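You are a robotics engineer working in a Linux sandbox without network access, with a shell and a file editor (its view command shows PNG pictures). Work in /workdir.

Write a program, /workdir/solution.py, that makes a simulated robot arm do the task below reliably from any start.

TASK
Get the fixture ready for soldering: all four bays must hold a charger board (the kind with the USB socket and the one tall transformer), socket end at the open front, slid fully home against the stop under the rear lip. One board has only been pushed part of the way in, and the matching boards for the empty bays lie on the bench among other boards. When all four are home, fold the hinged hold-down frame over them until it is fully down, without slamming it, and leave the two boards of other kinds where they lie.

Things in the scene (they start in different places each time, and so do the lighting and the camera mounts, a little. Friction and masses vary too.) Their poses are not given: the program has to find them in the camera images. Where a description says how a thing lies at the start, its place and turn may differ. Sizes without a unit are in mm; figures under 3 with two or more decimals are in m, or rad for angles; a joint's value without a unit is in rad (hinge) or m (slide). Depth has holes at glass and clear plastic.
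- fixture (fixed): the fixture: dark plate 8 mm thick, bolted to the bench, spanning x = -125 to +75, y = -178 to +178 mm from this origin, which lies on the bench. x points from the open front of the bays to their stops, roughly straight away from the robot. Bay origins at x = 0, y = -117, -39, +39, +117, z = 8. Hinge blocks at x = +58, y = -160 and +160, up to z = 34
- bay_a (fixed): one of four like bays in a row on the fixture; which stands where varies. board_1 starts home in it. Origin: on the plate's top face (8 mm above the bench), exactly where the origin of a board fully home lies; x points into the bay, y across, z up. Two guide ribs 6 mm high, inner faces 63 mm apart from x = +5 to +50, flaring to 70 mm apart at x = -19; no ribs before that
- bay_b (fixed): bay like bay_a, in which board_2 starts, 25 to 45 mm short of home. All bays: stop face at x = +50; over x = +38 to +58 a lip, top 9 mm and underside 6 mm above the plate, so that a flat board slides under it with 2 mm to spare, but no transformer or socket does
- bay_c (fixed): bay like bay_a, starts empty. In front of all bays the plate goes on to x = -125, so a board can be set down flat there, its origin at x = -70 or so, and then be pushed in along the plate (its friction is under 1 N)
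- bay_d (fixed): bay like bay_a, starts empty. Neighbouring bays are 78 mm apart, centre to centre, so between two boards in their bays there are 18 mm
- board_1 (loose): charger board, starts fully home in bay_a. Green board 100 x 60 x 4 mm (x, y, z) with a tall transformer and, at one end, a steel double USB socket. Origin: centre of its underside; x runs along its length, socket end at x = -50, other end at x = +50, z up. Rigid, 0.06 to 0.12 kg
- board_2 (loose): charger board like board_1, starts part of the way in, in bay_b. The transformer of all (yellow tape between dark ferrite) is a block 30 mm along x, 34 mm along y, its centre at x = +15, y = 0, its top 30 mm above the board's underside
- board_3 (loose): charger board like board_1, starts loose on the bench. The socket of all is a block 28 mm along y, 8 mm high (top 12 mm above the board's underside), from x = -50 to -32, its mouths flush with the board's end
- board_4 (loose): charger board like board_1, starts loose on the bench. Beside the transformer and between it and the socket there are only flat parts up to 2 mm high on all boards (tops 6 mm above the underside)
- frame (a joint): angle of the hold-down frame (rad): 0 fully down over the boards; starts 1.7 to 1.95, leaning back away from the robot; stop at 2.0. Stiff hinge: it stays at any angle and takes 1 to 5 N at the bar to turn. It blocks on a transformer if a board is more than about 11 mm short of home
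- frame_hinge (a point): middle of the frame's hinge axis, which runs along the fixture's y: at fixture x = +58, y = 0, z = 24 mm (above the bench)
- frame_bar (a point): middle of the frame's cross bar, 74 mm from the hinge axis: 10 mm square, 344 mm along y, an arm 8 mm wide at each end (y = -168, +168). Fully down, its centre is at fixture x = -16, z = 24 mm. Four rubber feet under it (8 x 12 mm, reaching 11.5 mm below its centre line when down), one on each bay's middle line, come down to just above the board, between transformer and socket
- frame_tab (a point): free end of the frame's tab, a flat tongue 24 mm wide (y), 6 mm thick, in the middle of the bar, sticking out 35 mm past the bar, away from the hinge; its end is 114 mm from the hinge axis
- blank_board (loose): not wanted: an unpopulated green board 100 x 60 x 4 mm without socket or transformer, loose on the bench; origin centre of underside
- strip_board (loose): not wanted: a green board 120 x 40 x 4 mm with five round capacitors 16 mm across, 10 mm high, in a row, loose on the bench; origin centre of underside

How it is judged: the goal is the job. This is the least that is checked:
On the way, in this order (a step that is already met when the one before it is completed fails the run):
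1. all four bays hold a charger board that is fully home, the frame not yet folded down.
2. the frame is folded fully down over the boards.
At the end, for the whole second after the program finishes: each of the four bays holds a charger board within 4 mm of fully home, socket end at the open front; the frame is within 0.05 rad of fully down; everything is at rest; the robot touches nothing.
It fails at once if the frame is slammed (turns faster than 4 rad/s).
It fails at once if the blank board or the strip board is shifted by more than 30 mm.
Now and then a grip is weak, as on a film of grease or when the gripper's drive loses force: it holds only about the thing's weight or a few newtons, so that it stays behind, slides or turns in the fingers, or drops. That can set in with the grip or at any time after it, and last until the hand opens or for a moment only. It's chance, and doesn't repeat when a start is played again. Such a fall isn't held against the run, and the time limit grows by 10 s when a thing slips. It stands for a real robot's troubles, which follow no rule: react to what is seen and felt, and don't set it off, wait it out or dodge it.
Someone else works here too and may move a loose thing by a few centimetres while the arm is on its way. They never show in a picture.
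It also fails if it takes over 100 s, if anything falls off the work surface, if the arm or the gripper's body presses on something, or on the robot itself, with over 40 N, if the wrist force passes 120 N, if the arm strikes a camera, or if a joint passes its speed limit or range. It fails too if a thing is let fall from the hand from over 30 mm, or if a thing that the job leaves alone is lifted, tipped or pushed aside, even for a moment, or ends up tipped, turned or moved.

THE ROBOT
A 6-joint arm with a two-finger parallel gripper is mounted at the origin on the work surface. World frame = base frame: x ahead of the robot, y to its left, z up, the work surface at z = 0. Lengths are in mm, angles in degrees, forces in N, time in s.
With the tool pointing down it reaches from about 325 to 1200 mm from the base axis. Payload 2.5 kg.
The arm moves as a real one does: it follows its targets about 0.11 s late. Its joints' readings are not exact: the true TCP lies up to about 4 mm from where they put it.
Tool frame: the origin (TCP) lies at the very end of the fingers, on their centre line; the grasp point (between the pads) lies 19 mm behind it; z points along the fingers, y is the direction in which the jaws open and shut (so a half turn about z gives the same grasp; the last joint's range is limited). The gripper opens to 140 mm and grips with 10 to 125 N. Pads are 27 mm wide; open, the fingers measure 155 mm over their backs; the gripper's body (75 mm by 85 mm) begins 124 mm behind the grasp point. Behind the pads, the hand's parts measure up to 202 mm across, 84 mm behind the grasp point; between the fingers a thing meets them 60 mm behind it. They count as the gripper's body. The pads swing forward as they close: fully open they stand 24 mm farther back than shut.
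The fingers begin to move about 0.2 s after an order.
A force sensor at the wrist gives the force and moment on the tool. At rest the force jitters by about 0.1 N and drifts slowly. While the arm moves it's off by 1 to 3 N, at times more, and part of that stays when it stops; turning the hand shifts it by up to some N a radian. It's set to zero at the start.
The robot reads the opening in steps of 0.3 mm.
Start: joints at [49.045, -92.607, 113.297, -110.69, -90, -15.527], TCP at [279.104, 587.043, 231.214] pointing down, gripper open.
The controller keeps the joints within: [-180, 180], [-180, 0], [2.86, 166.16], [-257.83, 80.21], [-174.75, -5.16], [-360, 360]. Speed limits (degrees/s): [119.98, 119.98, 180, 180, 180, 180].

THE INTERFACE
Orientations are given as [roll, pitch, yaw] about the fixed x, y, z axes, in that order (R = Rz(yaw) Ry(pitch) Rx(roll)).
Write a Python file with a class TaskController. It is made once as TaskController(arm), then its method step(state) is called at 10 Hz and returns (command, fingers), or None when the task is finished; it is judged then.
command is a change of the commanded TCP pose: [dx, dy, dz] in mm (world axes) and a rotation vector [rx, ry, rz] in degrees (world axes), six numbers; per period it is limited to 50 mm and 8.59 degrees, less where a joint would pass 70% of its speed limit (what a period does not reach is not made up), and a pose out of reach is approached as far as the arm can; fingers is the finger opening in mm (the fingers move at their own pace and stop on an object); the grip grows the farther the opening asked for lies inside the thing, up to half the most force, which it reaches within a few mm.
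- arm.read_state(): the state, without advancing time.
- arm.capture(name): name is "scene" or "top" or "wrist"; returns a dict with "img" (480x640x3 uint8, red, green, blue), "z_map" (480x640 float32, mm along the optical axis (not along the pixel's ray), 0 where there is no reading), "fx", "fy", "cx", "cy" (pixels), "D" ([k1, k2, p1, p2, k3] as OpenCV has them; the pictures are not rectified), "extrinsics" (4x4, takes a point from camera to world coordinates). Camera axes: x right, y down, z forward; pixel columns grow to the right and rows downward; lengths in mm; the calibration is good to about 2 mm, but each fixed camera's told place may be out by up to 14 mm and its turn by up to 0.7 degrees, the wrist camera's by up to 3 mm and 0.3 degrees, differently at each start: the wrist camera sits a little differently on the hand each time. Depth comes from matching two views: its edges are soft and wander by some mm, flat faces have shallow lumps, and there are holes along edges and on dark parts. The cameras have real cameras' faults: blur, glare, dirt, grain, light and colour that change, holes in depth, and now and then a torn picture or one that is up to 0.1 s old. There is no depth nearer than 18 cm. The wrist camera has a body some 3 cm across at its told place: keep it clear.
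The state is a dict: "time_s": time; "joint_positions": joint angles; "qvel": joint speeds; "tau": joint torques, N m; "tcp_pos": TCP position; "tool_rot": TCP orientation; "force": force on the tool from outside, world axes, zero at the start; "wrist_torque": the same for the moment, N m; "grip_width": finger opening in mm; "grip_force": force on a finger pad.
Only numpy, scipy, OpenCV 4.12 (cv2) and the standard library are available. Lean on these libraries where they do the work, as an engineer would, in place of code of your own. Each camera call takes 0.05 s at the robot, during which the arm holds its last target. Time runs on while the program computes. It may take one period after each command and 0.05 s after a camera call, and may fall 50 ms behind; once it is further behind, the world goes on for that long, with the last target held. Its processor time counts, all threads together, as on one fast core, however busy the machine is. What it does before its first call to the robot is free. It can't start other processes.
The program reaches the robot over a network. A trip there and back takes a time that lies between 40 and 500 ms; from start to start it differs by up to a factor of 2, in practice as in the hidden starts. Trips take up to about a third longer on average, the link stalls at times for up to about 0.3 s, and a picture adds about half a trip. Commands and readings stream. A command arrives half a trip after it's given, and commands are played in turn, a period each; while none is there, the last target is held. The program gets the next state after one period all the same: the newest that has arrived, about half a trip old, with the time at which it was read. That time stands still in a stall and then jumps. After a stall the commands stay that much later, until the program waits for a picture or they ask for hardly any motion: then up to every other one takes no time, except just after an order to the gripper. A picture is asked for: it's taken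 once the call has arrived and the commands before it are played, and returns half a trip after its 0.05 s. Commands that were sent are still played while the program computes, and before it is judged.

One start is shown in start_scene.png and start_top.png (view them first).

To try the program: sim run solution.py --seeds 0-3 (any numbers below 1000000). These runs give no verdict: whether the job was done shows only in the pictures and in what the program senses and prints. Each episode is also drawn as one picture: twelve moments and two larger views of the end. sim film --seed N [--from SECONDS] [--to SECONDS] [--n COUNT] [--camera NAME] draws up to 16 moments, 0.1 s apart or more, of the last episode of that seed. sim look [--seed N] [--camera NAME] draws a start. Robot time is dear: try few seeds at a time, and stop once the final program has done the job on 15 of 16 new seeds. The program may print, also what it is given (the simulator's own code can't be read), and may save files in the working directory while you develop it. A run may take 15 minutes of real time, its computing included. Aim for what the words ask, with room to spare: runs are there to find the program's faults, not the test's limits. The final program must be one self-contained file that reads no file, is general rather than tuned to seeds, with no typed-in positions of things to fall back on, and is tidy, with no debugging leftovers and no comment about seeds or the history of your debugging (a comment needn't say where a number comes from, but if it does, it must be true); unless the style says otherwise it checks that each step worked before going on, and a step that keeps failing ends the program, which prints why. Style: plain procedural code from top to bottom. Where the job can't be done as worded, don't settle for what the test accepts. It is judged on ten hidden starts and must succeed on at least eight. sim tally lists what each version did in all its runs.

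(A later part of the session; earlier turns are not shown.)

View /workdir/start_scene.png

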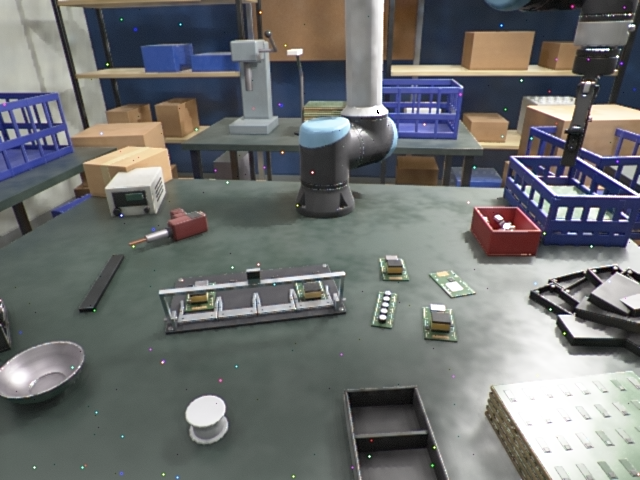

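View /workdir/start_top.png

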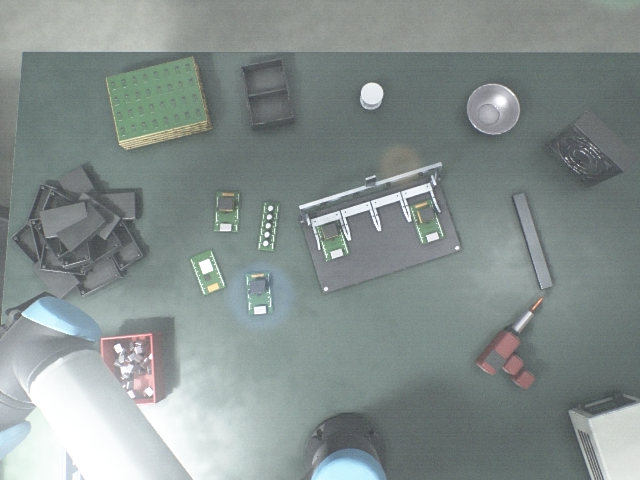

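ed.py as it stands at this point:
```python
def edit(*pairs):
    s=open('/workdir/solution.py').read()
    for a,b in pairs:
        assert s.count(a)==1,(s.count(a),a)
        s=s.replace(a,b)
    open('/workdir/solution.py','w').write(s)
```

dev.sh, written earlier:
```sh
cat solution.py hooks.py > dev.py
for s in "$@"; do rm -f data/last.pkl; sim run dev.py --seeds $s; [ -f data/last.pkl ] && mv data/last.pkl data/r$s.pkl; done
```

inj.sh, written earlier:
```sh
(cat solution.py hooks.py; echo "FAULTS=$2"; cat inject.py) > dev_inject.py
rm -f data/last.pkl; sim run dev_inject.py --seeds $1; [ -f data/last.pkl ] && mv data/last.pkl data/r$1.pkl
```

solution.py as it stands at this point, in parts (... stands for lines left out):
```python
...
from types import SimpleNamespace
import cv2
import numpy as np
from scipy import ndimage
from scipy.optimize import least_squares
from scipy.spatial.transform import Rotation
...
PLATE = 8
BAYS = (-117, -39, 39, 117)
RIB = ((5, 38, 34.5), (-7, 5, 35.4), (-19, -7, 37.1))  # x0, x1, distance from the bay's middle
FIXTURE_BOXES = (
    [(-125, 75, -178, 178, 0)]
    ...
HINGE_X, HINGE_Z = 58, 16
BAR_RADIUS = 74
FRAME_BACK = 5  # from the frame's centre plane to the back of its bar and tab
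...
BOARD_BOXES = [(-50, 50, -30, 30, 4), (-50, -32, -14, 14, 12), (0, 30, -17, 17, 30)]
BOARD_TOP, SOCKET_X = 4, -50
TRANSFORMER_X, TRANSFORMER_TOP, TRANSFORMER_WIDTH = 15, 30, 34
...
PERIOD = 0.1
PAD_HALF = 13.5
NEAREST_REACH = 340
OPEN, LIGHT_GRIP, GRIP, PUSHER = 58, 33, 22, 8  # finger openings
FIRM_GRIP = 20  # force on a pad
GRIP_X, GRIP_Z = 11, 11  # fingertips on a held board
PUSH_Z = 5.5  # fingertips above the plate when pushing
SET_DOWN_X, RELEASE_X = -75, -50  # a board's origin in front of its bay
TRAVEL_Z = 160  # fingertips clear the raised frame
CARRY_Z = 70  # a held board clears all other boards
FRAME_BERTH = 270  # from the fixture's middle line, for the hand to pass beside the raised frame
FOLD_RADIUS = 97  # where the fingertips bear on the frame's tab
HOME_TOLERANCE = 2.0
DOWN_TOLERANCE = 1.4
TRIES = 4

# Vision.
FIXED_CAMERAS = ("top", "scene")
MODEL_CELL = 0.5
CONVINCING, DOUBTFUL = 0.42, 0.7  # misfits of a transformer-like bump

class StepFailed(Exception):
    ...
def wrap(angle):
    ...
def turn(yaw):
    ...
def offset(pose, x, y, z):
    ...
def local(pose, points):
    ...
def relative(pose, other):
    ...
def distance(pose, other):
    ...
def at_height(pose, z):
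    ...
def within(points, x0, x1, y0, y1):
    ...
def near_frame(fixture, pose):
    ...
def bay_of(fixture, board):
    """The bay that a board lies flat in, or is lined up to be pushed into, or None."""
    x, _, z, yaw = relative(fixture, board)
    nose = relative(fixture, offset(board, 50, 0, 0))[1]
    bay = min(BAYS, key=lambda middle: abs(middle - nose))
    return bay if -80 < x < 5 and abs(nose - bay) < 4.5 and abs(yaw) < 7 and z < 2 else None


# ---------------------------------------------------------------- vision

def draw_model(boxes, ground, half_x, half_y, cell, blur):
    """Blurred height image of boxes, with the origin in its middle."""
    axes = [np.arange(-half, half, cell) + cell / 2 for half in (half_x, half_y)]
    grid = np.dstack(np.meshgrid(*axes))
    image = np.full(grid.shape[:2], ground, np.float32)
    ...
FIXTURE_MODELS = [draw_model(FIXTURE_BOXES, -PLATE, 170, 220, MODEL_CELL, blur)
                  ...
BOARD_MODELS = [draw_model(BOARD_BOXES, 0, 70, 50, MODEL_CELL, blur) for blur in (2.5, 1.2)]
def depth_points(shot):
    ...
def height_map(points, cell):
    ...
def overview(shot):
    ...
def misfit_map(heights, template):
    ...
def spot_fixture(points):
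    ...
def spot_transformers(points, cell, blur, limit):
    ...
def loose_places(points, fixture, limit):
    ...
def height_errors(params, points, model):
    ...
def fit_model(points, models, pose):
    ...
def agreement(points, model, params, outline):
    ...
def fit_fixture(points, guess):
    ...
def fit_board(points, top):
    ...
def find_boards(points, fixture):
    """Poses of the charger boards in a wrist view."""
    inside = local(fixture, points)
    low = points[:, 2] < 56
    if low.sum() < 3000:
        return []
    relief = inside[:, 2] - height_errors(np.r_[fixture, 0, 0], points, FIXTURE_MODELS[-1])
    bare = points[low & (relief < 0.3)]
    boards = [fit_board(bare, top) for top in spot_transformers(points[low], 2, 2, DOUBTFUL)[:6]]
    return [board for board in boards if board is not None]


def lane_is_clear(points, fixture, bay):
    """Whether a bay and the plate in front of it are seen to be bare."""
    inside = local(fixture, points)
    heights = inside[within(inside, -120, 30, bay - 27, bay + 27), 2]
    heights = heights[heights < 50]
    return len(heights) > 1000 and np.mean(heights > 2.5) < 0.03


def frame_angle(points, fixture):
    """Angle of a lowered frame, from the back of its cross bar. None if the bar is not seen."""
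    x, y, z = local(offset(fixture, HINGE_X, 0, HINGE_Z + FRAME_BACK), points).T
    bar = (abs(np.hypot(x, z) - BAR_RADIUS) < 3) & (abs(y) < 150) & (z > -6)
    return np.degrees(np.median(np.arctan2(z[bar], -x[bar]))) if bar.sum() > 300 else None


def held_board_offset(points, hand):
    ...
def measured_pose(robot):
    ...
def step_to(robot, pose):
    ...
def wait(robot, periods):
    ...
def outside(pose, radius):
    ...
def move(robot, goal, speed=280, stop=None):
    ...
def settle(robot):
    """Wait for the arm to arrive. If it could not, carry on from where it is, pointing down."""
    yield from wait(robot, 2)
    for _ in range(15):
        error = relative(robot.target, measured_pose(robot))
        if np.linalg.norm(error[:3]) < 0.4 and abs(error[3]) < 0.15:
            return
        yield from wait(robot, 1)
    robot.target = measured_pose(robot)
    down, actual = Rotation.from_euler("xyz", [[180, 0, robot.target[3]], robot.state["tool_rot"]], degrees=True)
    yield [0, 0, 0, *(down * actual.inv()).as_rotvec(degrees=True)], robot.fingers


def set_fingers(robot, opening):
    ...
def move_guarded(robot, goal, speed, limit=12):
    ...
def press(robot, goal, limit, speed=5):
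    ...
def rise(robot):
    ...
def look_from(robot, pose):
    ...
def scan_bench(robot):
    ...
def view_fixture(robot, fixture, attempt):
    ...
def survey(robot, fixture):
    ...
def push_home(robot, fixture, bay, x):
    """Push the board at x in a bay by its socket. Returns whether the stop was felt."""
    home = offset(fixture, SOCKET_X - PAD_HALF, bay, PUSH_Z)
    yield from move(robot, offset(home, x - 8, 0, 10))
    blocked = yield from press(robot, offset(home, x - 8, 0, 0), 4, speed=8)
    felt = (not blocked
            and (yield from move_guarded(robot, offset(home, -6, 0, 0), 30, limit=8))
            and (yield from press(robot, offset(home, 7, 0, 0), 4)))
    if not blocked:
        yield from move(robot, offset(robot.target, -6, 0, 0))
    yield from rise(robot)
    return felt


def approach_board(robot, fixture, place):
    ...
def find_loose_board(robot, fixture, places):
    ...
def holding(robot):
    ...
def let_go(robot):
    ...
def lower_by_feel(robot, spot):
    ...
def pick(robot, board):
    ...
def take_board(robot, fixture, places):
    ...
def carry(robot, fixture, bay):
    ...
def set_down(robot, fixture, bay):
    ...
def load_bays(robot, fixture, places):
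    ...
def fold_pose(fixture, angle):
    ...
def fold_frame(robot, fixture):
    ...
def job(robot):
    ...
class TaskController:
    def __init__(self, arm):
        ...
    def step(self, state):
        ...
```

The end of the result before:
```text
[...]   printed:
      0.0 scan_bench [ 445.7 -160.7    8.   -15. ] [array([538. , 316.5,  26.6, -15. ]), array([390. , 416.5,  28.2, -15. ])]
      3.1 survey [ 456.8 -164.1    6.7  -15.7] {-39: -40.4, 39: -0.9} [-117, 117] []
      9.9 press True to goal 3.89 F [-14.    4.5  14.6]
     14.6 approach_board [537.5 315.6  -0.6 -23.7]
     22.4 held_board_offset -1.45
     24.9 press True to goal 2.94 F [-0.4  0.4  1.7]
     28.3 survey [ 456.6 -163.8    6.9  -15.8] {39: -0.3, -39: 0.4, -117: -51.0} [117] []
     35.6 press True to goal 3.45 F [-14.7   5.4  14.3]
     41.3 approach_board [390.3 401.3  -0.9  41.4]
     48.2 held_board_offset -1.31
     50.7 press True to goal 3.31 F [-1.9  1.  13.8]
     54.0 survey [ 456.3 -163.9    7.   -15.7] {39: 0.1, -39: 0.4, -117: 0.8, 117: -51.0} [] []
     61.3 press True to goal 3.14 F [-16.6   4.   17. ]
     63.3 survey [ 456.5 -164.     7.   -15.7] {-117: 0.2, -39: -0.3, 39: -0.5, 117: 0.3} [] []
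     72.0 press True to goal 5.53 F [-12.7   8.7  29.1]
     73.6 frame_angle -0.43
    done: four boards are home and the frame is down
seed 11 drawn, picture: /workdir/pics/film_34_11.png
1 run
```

```bash
cd /workdir; sed -i 's/offset(home, 7, 0, 0)/offset(home, 8, 0, 0)/' solution.py; bash inj.sh 31 "{1:('drop',275)}"; bash inj.sh 15 "{2:('drop',215)}"; bash inj.sh 12 "{1:('tilt',40)}"
```

```text
seed 31: ran (85.83 s, 3.48 s of it while the program computed)
  peaks (forces smoothed over 0.04 s; joint_speed as a share of its limit): {'wrist_N': 26.46, 'joint_speed': 0.53}; upsets: ['board_3 was moved 18 mm at 11.7 s']
  printed:
      0.0 scan_bench [562.3 -95.8   8.    6. ] [array([546. , 244. ,  29.3,   6. ]), array([638. , 304. ,  28.2,   6. ])]
      3.3 survey [ 535.5 -102.1    8.     5.7] {-39: -33.8, -117: -0.9} [39, 117] []
      9.3 press True to goal 8.84 F [-5.9 -1.8  4.4]
     13.8 approach_board [515.1 241.    0.3 -21.8]
     20.4 carry False
    the board has dropped out of the hand; looking for it
     22.3 survey [ 535.4 -102.1    7.8    5.8] {-39: -0.1, -117: -0.6} [39, 117] [array([431. ,  84.7,   5.7, -26.9])]
     25.4 approach_board [429.8  82.6   5.9 -27.8]
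     31.0 held_board_offset None
    the board has shifted in the fingers; setting it down by feel
     36.8 press True to goal 4.74 F [0.5 1.6 8. ]
     40.0 survey [ 535.4 -102.1    7.8    5.8] {-117: -0.7, -39: -0.0, 39: -76.1} [117] []
     47.2 press True to goal 9.78 F [-10.9   1.6  10.7]
     51.4 approach_board [606.9 320.1   0.5 -28.5]
     59.1 held_board_offset -2.53
     61.6 press True to goal 3.13 F [-0.2  0.1  2.5]
     65.1 survey [ 535.4 -102.     7.8    5.9] {-117: -0.7, -39: 0.1, 39: -0.4, 117: -51.6} [] []
     71.6 press True to goal 8.95 F [-16.8  -2.3  17.4]
     73.6 survey [ 535.2 -102.2    7.9    5.9] {-39: 0.0, -117: -0.5, 39: -0.3, 117: 0.4} [] []
     82.6 press True to goal 4.77 F [-8.7  3.1 18.5]
     84.2 frame_angle -0.36
    done: four boards are home and the frame is down
seed 31 drawn, picture: /workdir/pics/film_35_31.png
1 run
seed 15: ran (81.74 s, 3.62 s of it while the program computed)
  peaks (forces smoothed over 0.04 s; joint_speed as a share of its limit): {'wrist_N': 28.28, 'joint_speed': 0.49}
  printed:
      0.0 scan_bench [ 535.5 -100.     8.   -18. ] [array([570. , 172.7,  32.3, -18. ]), array([558. , 396.7,  27.5, -18. ])]
      3.2 survey [ 523.  -102.1    9.9  -18.2] {-117: -0.2, 117: -38.4} [-39, 39] []
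      9.7 press True to goal 6.89 F [-9.7  1.7  9.5]
     13.1 approach_board [550.6 171.3   2.3 -37.3]
     19.9 held_board_offset 2.73
     22.3 press True to goal 3.74 F [-1.8  0.8 17.4]
     25.6 survey [ 522.9 -102.1    9.8  -18.1] {-39: -51.5, -117: -0.4, 117: -0.1} [39] []
     32.5 press True to goal 6.84 F [-10.6   2.7  11.4]
     37.2 approach_board [540.1 385.    2.3   8.7]
     43.8 carry False
    the board has dropped out of the hand; looking for it
     45.7 survey [ 522.8 -102.1    9.8  -18.1] {-117: -0.5, -39: 0.4, 117: -0.3} [39] [array([467.2,  66.9,   9.5, -13.6])]
     48.8 approach_board [468.3  66.4   9.9 -14. ]
     54.5 held_board_offset 2.73
     57.0 press True to goal 3.51 F [-2.   0.5 13.4]
     60.2 survey [ 522.8 -102.2    9.9  -18.1] {-117: -0.1, -39: 0.3, 39: -51.1, 117: -0.2} [] []
     67.1 press True to goal 6.52 F [-13.5   3.   14.9]
     68.8 survey [ 522.6 -102.     9.9  -18.1] {39: 0.6, -39: 0.6, -117: 0.1, 117: -0.4} [] []
     78.6 press True to goal 2.76 F [-10.9   4.7  23.4]
     80.2 frame_angle -0.38
    done: four boards are home and the frame is down
seed 15 drawn, picture: /workdir/pics/film_36_15.png
1 run
seed 12: ran (76.1 s, 2.98 s of it while the program computed)
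  peaks (forces smoothed over 0.04 s; joint_speed as a share of its limit): {'wrist_N': 26.76, 'joint_speed': 0.46}
  printed:
      0.0 scan_bench [555.5  14.    8.   -3. ] [array([666. , 298.6,  25.2,  -3. ]), array([446. , 442.6,  27.7,  -3. ])]
      2.9 survey [544.5   3.5   9.5  -1.2] {-117: -32.3, 117: -0.6} [-39, 39] []
      8.9 press True to goal 8.38 F [-15.4   0.7  14.5]
     13.1 approach_board [649.9 285.    2.    0.3]
     20.8 held_board_offset None
    the board has shifted in the fingers; setting it down by feel
     22.9 press True to goal 36.68 F [-0.8  3.7 16.1]
     29.3 survey [544.4   3.7   9.4  -1.2] {-39: -78.7, -117: -0.2, 117: -0.8} [39] []
     37.1 press True to goal 8.24 F [-12.3   0.2  12.7]
     41.7 approach_board [427.9 426.1   2.   -2.3]
     48.6 held_board_offset 0.49
     51.2 press True to goal 3.76 F [-3.6  1.1 18. ]
     54.5 survey [544.    3.9   9.5  -1.3] {-39: 0.4, -117: 0.3, 39: -50.4, 117: -0.5} [] []
     61.2 press True to goal 7.8 F [-14.1  -0.3  14.3]
     62.9 survey [544.2   3.7   9.5  -1.1] {-39: -0.2, -117: 0.1, 39: 0.4, 117: 0.1} [] []
     72.9 press True to goal 3.13 F [-11.6   2.6  22.2]
     74.5 frame_angle -0.47
    done: four boards are home and the frame is down
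seed 12 drawn, picture: /workdir/pics/film_37_12.png
1 run
```

```bash
cd /workdir; sim film --seed 12 --from 17 --to 29 --n 12 --camera wrist; sim film --seed 31 --from 19.5 --to 30 --n 12 --camera wrist; sed -n '/^# -* steps of the job/,$p' solution.py
```

```text
picture: /workdir/pics/part_0_12.png
picture: /workdir/pics/part_1_31.png
# ---------------------------------------------------------------- steps of the job

def scan_bench(robot):
    """Rough pose of the fixture and the places of loose charger boards, the nearest to it first."""
    for camera in FIXED_CAMERAS * TRIES:
        points = overview(robot.arm.capture(camera))
        fixture = spot_fixture(points)
        if fixture is not None:
            places = loose_places(points, fixture, CONVINCING)
            return fixture, sorted(places[:2], key=lambda place: distance(place, fixture))
    raise StepFailed("neither fixed camera shows the fixture")


def view_fixture(robot, fixture, attempt):
    """Look at the fixture, from a different spot at each attempt. Returns as fit_fixture."""
    x, y = ((-95, 10), (-125, -20), (-80, 45), (-135, 35))[attempt % 4]
    points = yield from look_from(robot, at_height(offset(fixture, x, y, 0), TRAVEL_Z))
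    return fit_fixture(points, fixture)


def survey(robot, fixture):
    """Returns the fixture's pose, {bay: its board's x}, the clear bays and the boards lying askew."""
    robot.fingers = PUSHER
    for attempt in range(2 * TRIES):
        view = yield from view_fixture(robot, fixture, attempt)
        if view is None:
            continue
        fixture, points = view
        seated, askew = {}, []
        for board in find_boards(points, fixture):
            bay = bay_of(fixture, board)
            if bay is not None:
                seated[bay] = relative(fixture, board)[0]
            elif within(relative(fixture, board), -180, 75, -215, 215):
                askew.append(board)
        clear = [bay for bay in BAYS if lane_is_clear(points, fixture, bay)]
        if len(seated) + len(clear) == len(BAYS) or (askew and attempt > 0):
            return fixture, seated, clear, askew
    raise StepFailed("cannot make out what lies in the fixture's bays")


def push_home(robot, fixture, bay, x):
    """Push the board at x in a bay by its socket. Returns whether the stop was felt."""
    home = offset(fixture, SOCKET_X - PAD_HALF, bay, PUSH_Z)
    yield from move(robot, offset(home, x - 8, 0, 10))
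    blocked = yield from press(robot, offset(home, x - 8, 0, 0), 4, speed=8)
    felt = (not blocked
            and (yield from move_guarded(robot, offset(home, -6, 0, 0), 30, limit=8))
            and (yield from press(robot, offset(home, 8, 0, 0), 4)))
    if not blocked:
        yield from move(robot, offset(robot.target, -6, 0, 0))
    yield from rise(robot)
    return felt


def approach_board(robot, fixture, place):
    """Find the charger board near a place and line up over it. Returns its pose, or None."""
    robot.fingers = OPEN
    viewpoint, lined_up, misses = at_height(offset(place, -70, 0, 0), TRAVEL_Z), False, 0
    for _ in range(2 * TRIES):
        points = yield from look_from(robot, viewpoint)
        boards = [board for board in find_boards(points, fixture)
                  if distance(board, place) < 100 and bay_of(fixture, board) is None]
        if boards:
            board = min(boards, key=lambda pose: distance(pose, place))
            if lined_up and np.linalg.norm(relative(place, board)) < 8:
                return board
            place, viewpoint, lined_up = board, offset(board, -45, 0, 62), True
            if near_frame(fixture, viewpoint) or near_frame(fixture, board):
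                yield from rise(robot)
                viewpoint = at_height(viewpoint, TRAVEL_Z)
            elif near_frame(fixture, robot.target):
                yield from move(robot, at_height(viewpoint, TRAVEL_Z))
        elif misses < 2:
            misses += 1
            yield from rise(robot)
            viewpoint = at_height(offset(place, -110, 30 * (-1) ** misses, 0), TRAVEL_Z)
            lined_up = False
        else:
            break
    yield from rise(robot)
    return None


def find_loose_board(robot, fixture, places):
    """Use up the likely places, taking new ones from the fixed cameras when they run out."""
    tried = []
    for camera in FIXED_CAMERAS * TRIES:
        if not places:
            seen = loose_places(overview(robot.arm.capture(camera)), fixture, DOUBTFUL)
            places += [new for new in seen if sum(distance(new, old) < 30 for old in tried) < 2][:1]
        if places:
            tried.append(places.pop(0))
            board = yield from approach_board(robot, fixture, tried[-1])
            if board is not None:
                return board
    raise StepFailed("found no charger board lying right way up for an empty bay")


def holding(robot):
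    return GRIP + 3 < robot.state["grip_width"] < TRANSFORMER_WIDTH + 4


def let_go(robot):
    yield from set_fingers(robot, OPEN)
    yield from rise(robot)


def lower_by_feel(robot, spot):
    """Lower a board that may have slid or tilted in the fingers until it lies flat."""
    yield from press(robot, spot, 3, speed=9)
    if robot.target[2] > spot[2] + 3 and holding(robot):
        robot.fingers = LIGHT_GRIP  # lets a tilted board swing flat as it is lowered further
        yield from wait(robot, 2)
        yield from press(robot, spot, 15, speed=12)


def pick(robot, board):
    """Grip a board by its transformer and lift it. Returns whether it is firmly held."""
    top = offset(board, GRIP_X, 0, TRANSFORMER_TOP)
    grip = offset(board, GRIP_X, 0, GRIP_Z)
    yield from move(robot, at_height(top, robot.target[2] - 15))
    if (not (yield from move_guarded(robot, offset(top, 0, 0, 1), 80))
            or (yield from press(robot, offset(top, 0, 0, -7), 4, speed=8))
            or not (yield from move_guarded(robot, grip, 30))):
        return False
    yield from set_fingers(robot, GRIP)
    yield from wait(robot, 1)
    if not holding(robot):
        return False
    yield from move(robot, at_height(grip, CARRY_Z), 80)
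    yield from wait(robot, 2)
    if holding(robot) and robot.state["grip_force"] < FIRM_GRIP:
        yield from lower_by_feel(robot, grip)
        return False
    return holding(robot)


def take_board(robot, fixture, places):
    """Get a charger board into the hand."""
    for _ in range(TRIES):
        board = yield from find_loose_board(robot, fixture, places)
        if (yield from pick(robot, board)):
            return
        print("the board is not firmly in the hand; trying again")
        yield from let_go(robot)
        places.insert(0, board)
    raise StepFailed("cannot get hold of a charger board")


def carry(robot, fixture, bay):
    """Carry the held board round the frame to the front of a bay. Returns if it is still held."""
    x, y, z, _ = relative(fixture, robot.target)
    front = SET_DOWN_X + GRIP_X
    corners = []
    if near_frame(fixture, robot.target) and (x > HINGE_X or abs(y) > 178):
        y = np.copysign(FRAME_BERTH, y)
        corners.append((x, y))
    if x > front:
        corners.append((front, y))
    route = [np.r_[offset(fixture, *corner, z)[:3], robot.target[3]] for corner in corners]
    for goal in route + [offset(fixture, front, bay, z)]:
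        if not (yield from move(robot, goal, 220, lambda: not holding(robot))):
            return False
    yield from settle(robot)
    return holding(robot)


def set_down(robot, fixture, bay):
    """Lower the held board onto the plate and, if it sits true, slide its nose between the ribs."""
    aside = held_board_offset(depth_points(robot.arm.capture("wrist")), robot.target)
    spot = offset(fixture, SET_DOWN_X + GRIP_X, bay - (aside or 0), GRIP_Z)
    if aside is not None and (yield from move_guarded(robot, offset(spot, 0, 0, 4.5), 50)):
        if (yield from press(robot, offset(spot, 0, 0, -3), 3)):
            yield from settle(robot)
            mouth = offset(robot.target, RELEASE_X - SET_DOWN_X, 0, 0)
            yield from move_guarded(robot, mouth, 30, limit=8)
    else:
        print("the board has shifted in the fingers; setting it down by feel")
        yield from lower_by_feel(robot, spot)


def load_bays(robot, fixture, places):
    """Survey the fixture and put right what is wrong, until four boards are seen to be home."""
    lost = []
    for _ in range(2 * TRIES):
        fixture, seated, clear, askew = yield from survey(robot, fixture)
        short = {bay: x for bay, x in seated.items() if x < -HOME_TOLERANCE}
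        if len(seated) == len(BAYS) and not short:
            return fixture
        for bay, x in short.items():
            if any(distance(board, offset(fixture, x - 60, bay, 0)) < 85 for board in askew):
                continue  # a board that is in the fingers' way is taken first
            if not (yield from push_home(robot, fixture, bay, x)):
                print("did not feel the stop of the bay at y =", bay)
        if len(seated) < len(BAYS):
            if askew:
                places = askew[:1] + [place for place in places if distance(place, askew[0]) > 60]
            else:
                places = lost + places
            yield from take_board(robot, fixture, places)
            hand_y = relative(fixture, robot.target)[1]
            free = clear or [bay for bay in BAYS if bay not in seated]
            bay = max(free, key=lambda middle: abs(middle - hand_y))
            if (yield from carry(robot, fixture, bay)):
                lost = []
                yield from set_down(robot, fixture, bay)
            else:
                print("the board has dropped out of the hand; looking for it")
                lost = [measured_pose(robot)]
            yield from let_go(robot)
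    raise StepFailed("the boards are still not all home after many tries")


def fold_pose(fixture, angle):
    """Hand pose at which the fingertips' near edge lies on the tab of the frame at an angle."""
    sin, cos = np.sin(np.radians(angle)), np.cos(np.radians(angle))
    return offset(fixture, HINGE_X - FOLD_RADIUS * cos + FRAME_BACK * sin + PAD_HALF, 0,
                  HINGE_Z + FOLD_RADIUS * sin + FRAME_BACK * cos)


def fold_frame(robot, fixture):
    """Reach behind the tab, draw the frame upright, lead it down its arc and press it shut."""
    for attempt in range(TRIES):
        behind = offset(fold_pose(fixture, 90), 55, 0, -8)
        yield from move(robot, at_height(behind, TRAVEL_Z))
        if ((yield from move_guarded(robot, behind, 80))
                and (yield from move_guarded(robot, fold_pose(fixture, 90), 45, limit=20))):
            rest = np.array(robot.state["force"])
            for angle in 3.5 + 86.5 * (1 + np.cos(np.linspace(0, np.pi, 30))) / 2:
                if np.linalg.norm(robot.state["force"] - rest) > 20:
                    break
                yield from step_to(robot, fold_pose(fixture, angle))
            else:
                yield from press(robot, offset(fold_pose(fixture, 0), 0, 0, -5), 6, speed=3)
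        yield from rise(robot)
        for retake in range(TRIES):
            view = yield from view_fixture(robot, fixture, attempt + retake)
            angle = None if view is None else frame_angle(view[1], view[0])
            if angle is not None:
                break
        if angle is not None and angle < DOWN_TOLERANCE:
            return
        print("the frame is not seen fully down; its angle:", angle)
    raise StepFailed("the frame does not go fully down")


def job(robot):
    robot.target = measured_pose(robot)
    try:
        fixture, places = scan_bench(robot)
        places.sort(key=lambda place: distance(place, fixture))
        fixture = yield from load_bays(robot, fixture, places)
        yield from fold_frame(robot, fixture)
        print("done: four boards are home and the frame is down")
    except StepFailed as reason:
        print("giving up:", reason)


class TaskController:
    def __init__(self, arm):
        self.robot = SimpleNamespace(arm=arm, state=None, target=None, fingers=PUSHER)
        self.steps = job(self.robot)

    def step(self, state):
        self.robot.state = state
        return next(self.steps, None)
```

View /workdir/pics/part_0_12.png

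View /workdir/pics/part_1_31.png

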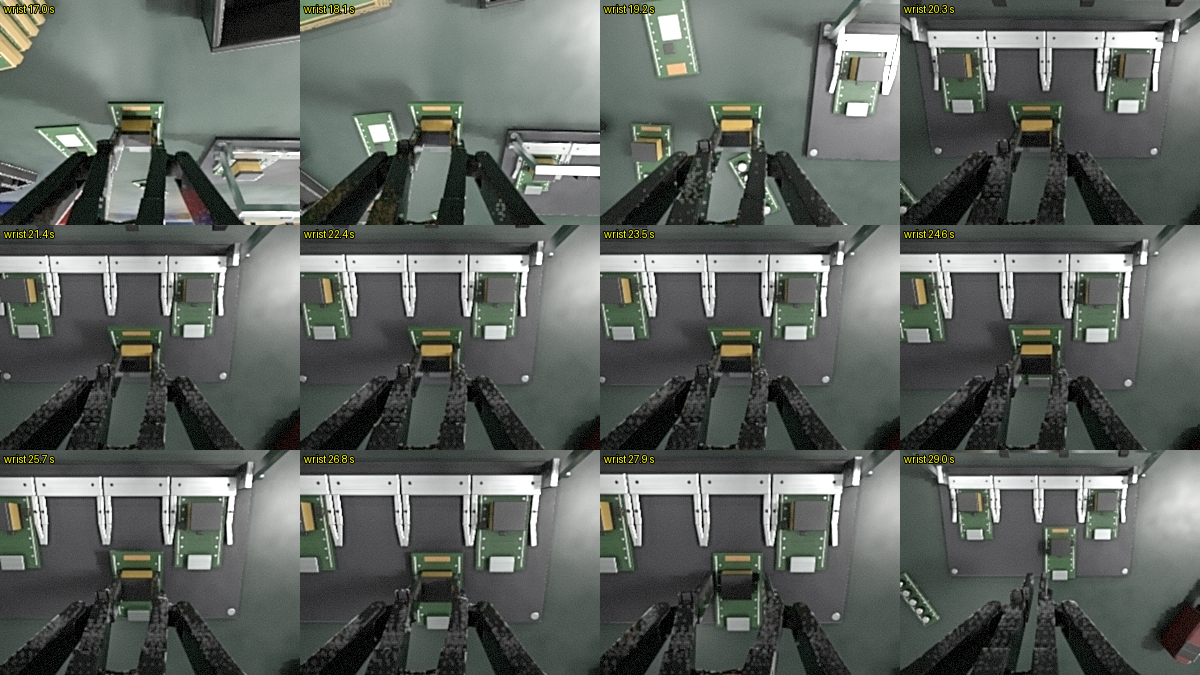

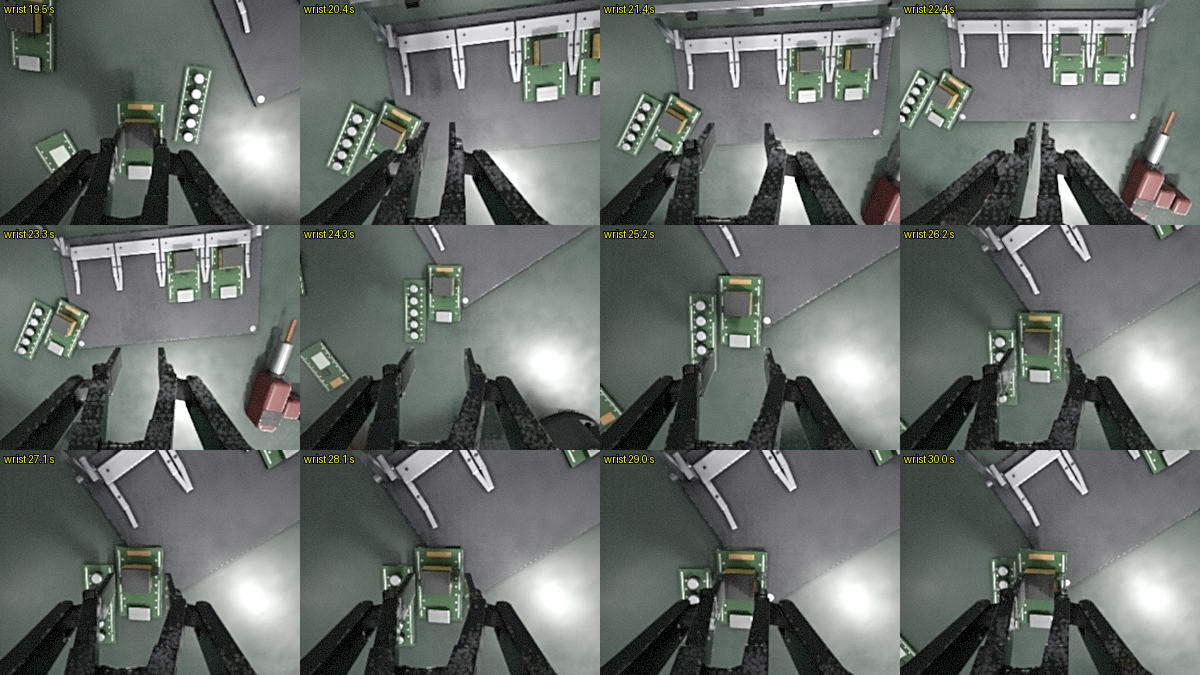

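```bash
cd /workdir; python3 - <<'E'
from ed import edit
s=open('solution.py').read()
def sec(a,b): return s[s.index(a):s.index(b)]
edit(("        places.sort(key=lambda place: distance(place, fixture))\n",""),
(sec("    x, _, z, yaw = relative(fixture, board)","# ---------------------------------------------------------------- vision"),'''    x, y, z, yaw = relative(fixture, board)
    bay = min(BAYS, key=lambda middle: abs(middle - y))
    nose, tail = (relative(fixture, offset(board, end, 0, 0))[1] - bay for end in (50, -50))
    lined_up = abs(nose) < 4 and abs(tail) < 6 and abs(yaw) < 90
    return bay if lined_up and -85 < x < 5 and z < 3.5 else None


'''),
(sec("def fold_frame(","def job("),'''def sweep_frame(robot, fixture):
    """Reach behind the tab, draw it upright and lead it down. Returns whether the stop was felt."""
    upright = fold_pose(fixture, 90)
    behind = offset(upright, 55, 0, -8)
    yield from move(robot, at_height(behind, TRAVEL_Z))
    if not ((yield from move_guarded(robot, behind, 80))
            and (yield from move_guarded(robot, upright, 45, limit=FRAME_BLOCKED))):
        return False
    rest = np.array(robot.state["force"])
    for angle in np.interp(np.cos(np.linspace(0, np.pi, 30)), [-1, 1], [3.5, 90]):
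        if np.linalg.norm(robot.state["force"] - rest) > FRAME_BLOCKED:
            return False
        yield from step_to(robot, fold_pose(fixture, angle))
    return (yield from press(robot, offset(fold_pose(fixture, 0), 0, 0, -6), 6, speed=3))


def fold_frame(robot, fixture):
    """Fold the frame and check it by sight, or by the stop felt if glare hides its bar."""
    for _ in range(TRIES):
        down = yield from sweep_frame(robot, fixture)
        yield from rise(robot)
        for attempt in range(TRIES):
            view = yield from view_fixture(robot, fixture, attempt)
            angle = None if view is None else frame_angle(*view)
            if angle is not None:
                down = angle < DOWN_TOLERANCE
                break
        if down:
            return
        print("the frame is not fully down; trying again")
    raise StepFailed("the frame does not go fully down")


'''),
("def frame_angle(points, fixture):","def frame_angle(fixture, points):"),
("HOME_TOLERANCE = 2.0\nDOWN_TOLERANCE = 1.4\n","FRAME_BLOCKED = 20  # force\nHOME_TOLERANCE = 2.0  # mm\nDOWN_TOLERANCE = 1.2  # degrees\n"),
('''    down, actual = Rotation.from_euler("xyz", [[180, 0, robot.target[3]], robot.state["tool_rot"]], degrees=True)
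''','''    down = Rotation.from_euler("xyz", [180, 0, robot.target[3]], degrees=True)
    actual = Rotation.from_euler("xyz", robot.state["tool_rot"], degrees=True)
'''),
("    bare = points[low & (relief < 0.3)]\n","    bare = points[low & (relief < 0.3)]  # without the fixture's ribs and lips\n"))
E
F=""; for s in $(seq 40 103); do F="$F $(sim look --seed $s --camera top | awk '{print $2}')"; done; python3 - $F <<'E'
import cv2,sys,numpy as np
I=[cv2.putText(cv2.imread(f)[130:400,130:380].copy(),str(40+i),(5,20),0,.7,(0,0,255),2) for i,f in enumerate(sys.argv[1:])]
cv2.imwrite('m.png',np.vstack([np.hstack(I[i:i+8]) for i in range(0,64,8)]))
E
```

View /workdir/m.png

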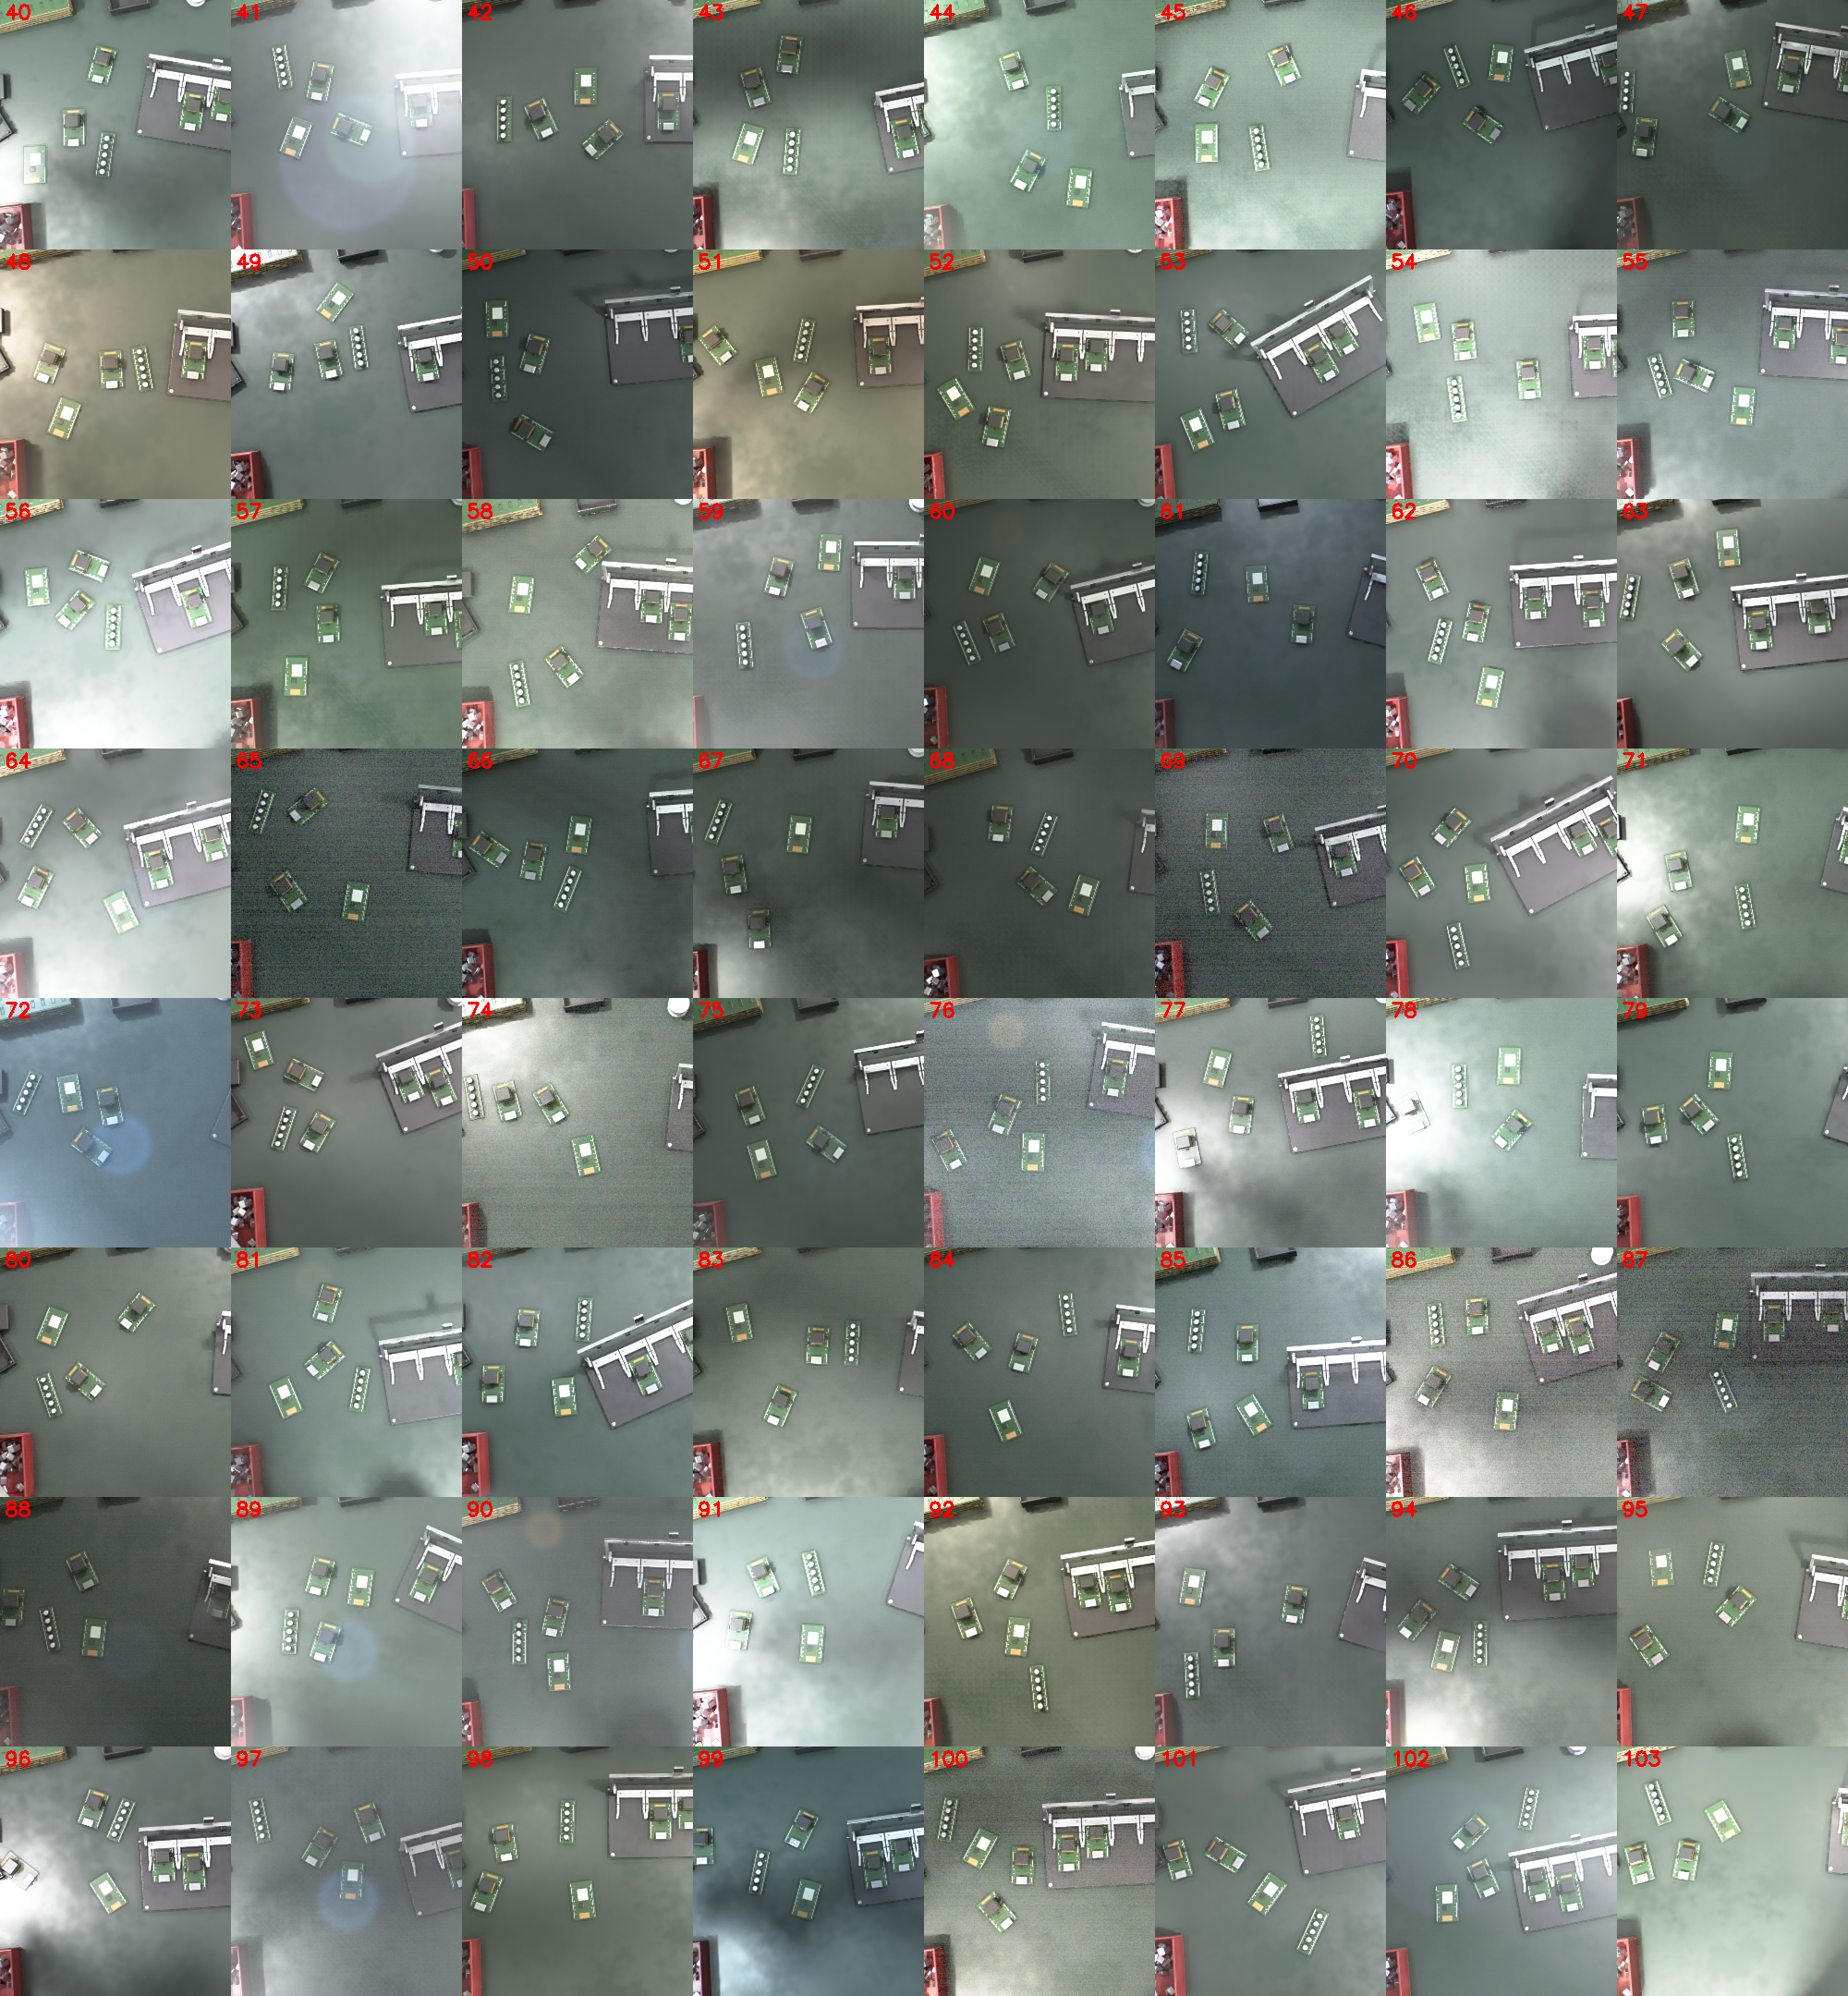

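```bash
cd /workdir; bash dev.sh 58 60 53 67 96 | grep -v 'press True'
```

```text
seed 58: ran (71.14 s, 2.58 s of it while the program computed)
  peaks (forces smoothed over 0.04 s; joint_speed as a share of its limit): {'wrist_N': 26.81, 'joint_speed': 0.49}; upsets: ['board_3 was moved 17 mm at 1.4 s']
  printed:
      0.0 scan_bench [564.5 -16.7   8.   -3. ] [array([702. , 185.3,  25.7,  -3. ]), array([394. , 265.3,  26.5,  -3. ])]
      2.8 survey [544.5  -8.    6.7  -3.3] {-39: -42.4, 39: -1.3} [-117, 117] []
     12.9 approach_board [683.8 195.6  -0.6 -43.9]
     22.1 held_board_offset 1.08
     28.2 survey [544.7  -7.9   6.7  -3.2] {-117: -50.9, 39: -0.7, -39: -0.2} [117] []
     39.2 approach_board [364.9 250.   -1.   40.2]
     44.9 held_board_offset 1.52
     51.0 survey [544.3  -7.8   6.7  -3.4] {-117: 0.3, -39: 0.3, 39: -0.5, 117: -51.3} [] []
     59.4 survey [544.3  -7.9   6.8  -3.2] {-39: 0.2, -117: 0.1, 39: -0.5, 117: 0.1} [] []
     69.7 frame_angle -0.31
    done: four boards are home and the frame is down
seed 58 drawn, picture: /workdir/pics/film_38_58.png
1 run
seed 60: ran (72.14 s, 2.7 s of it while the program computed)
  peaks (forces smoothed over 0.04 s; joint_speed as a share of its limit): {'wrist_N': 29.94, 'joint_speed': 0.53}
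  printed:
      0.0 scan_bench [526.9 -72.6   8.   15. ] [array([594. , 164.9,  30.4,  15. ]), array([454. , 316.9,  28.2,  15. ])]
      3.1 survey [510.6 -74.3   8.4  14.7] {-117: -25.8, 117: -0.9} [-39, 39] []
     12.9 approach_board [567.8 169.8   0.9 -32.1]
     21.8 held_board_offset -0.65
     27.9 survey [510.6 -74.2   8.4  14.8] {-117: -0.1, -39: -51.0, 117: -0.8} [39] []
     38.7 approach_board [430.  307.7   0.2  24.1]
     46.0 held_board_offset -1.82
     51.8 survey [510.4 -74.2   8.5  14.7] {-117: 0.5, 39: -50.6, -39: 0.1, 117: -0.7} [] []
     59.7 survey [510.2 -74.2   8.5  14.7] {-117: 0.3, -39: 0.7, 39: 0.4, 117: -0.6} [] []
     70.6 frame_angle -0.5
    done: four boards are home and the frame is down
seed 60 drawn, picture: /workdir/pics/film_39_60.png
1 run
seed 53: ran (73.39 s, 2.9 s of it while the program computed)
  peaks (forces smoothed over 0.04 s; joint_speed as a share of its limit): {'wrist_N': 28.69, 'joint_speed': 0.47}
  printed:
      0.0 scan_bench [541.6  30.6   8.   27. ] [array([590. , 296.1,  29.8,  27. ]), array([382. , 288.1,  26.2,  27. ])]
      3.0 survey [536.4  32.8   5.6  28.7] {-39: -1.3, 39: -35.7} [-117, 117] []
     13.1 approach_board [582.9 294.4  -2.1  47.3]
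     22.9 held_board_offset 0.8
     29.2 survey [536.2  32.9   5.6  28.7] {-39: -0.8, 39: -0.1, -117: -50.4} [117] []
     40.4 approach_board [369.5 292.   -2.   13.2]
     46.8 held_board_offset 1.16
     53.0 survey [536.   32.8   5.7  28.7] {-39: -1.1, 39: 0.2, -117: 0.4, 117: -50.4} [] []
     61.6 survey [535.8  32.6   5.7  28.8] {-39: -0.8, -117: 0.4, 39: 0.6, 117: 0.6} [] []
     71.7 frame_angle -0.38
    done: four boards are home and the frame is down
seed 53 drawn, picture: /workdir/pics/film_40_53.png
1 run
seed 67: ran (76.21 s, 2.9 s of it while the program computed)
  peaks (forces smoothed over 0.04 s; joint_speed as a share of its limit): {'wrist_N': 23.67, 'joint_speed': 0.47}
  printed:
      0.0 scan_bench [ 637.9 -127.1    8.    -3. ] [array([362. , 324.7,  25.3,  -3. ]), array([502. , 396.7,  25.4,  -3. ])]
      3.4 survey [ 617.4 -137.7    6.6   -4.3] {-117: -29.4, 117: -1.4} [-39, 39] []
     15.5 approach_board [336.6 310.4  -1.2   4.5]
     23.0 held_board_offset -1.76
     28.9 survey [ 617.1 -137.3    6.4   -4.2] {-117: 0.0, -39: -51.4, 117: -0.5} [39] []
     41.5 approach_board [477.6 380.9  -1.1  10.5]
     48.9 held_board_offset -1.44
     54.9 survey [ 617.  -137.5    6.5   -4.3] {-39: 0.4, -117: 0.8, 117: -0.7, 39: -50.6} [] []
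     64.2 survey [ 617.1 -137.3    6.5   -4.2] {-117: 0.1, -39: -0.3, 39: 0.4, 117: -0.1} [] []
     74.6 frame_angle -0.37
    done: four boards are home and the frame is down
seed 67 drawn, picture: /workdir/pics/film_41_67.png
1 run
seed 96: ran (72.48 s, 2.95 s of it while the program computed)
  peaks (forces smoothed over 0.04 s; joint_speed as a share of its limit): {'wrist_N': 27.06, 'joint_speed': 0.51}
  printed:
      0.0 scan_bench [515.6 -44.6   8.    3. ] [array([666. , 256.8,  28.1,   3. ]), array([490. , 472.8,  28.5,   3. ])]
      3.0 survey [513.2 -44.2   5.1   4. ] {39: -28.8, 117: -1.2} [-117, -39] []
     12.9 approach_board [652.8 262.6  -1.7 -18.4]
     20.6 held_board_offset -1.04
     26.3 survey [513.1 -44.3   5.2   4. ] {-117: -51.2, 39: -0.0, 117: -1.0} [-39] []
     38.7 approach_board [485.9 459.   -2.   53.3]
     46.7 held_board_offset -0.95
     52.4 survey [513.  -43.8   5.2   3.9] {-39: -50.6, -117: 0.2, 39: 0.0, 117: -1.2} [] []
     61.2 survey [512.8 -43.9   5.2   3.9] {-117: 0.1, -39: 0.1, 39: 0.1, 117: -1.3} [] []
     71.0 frame_angle -0.37
    done: four boards are home and the frame is down
seed 96 drawn, picture: /workdir/pics/film_42_96.png
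1 run
```

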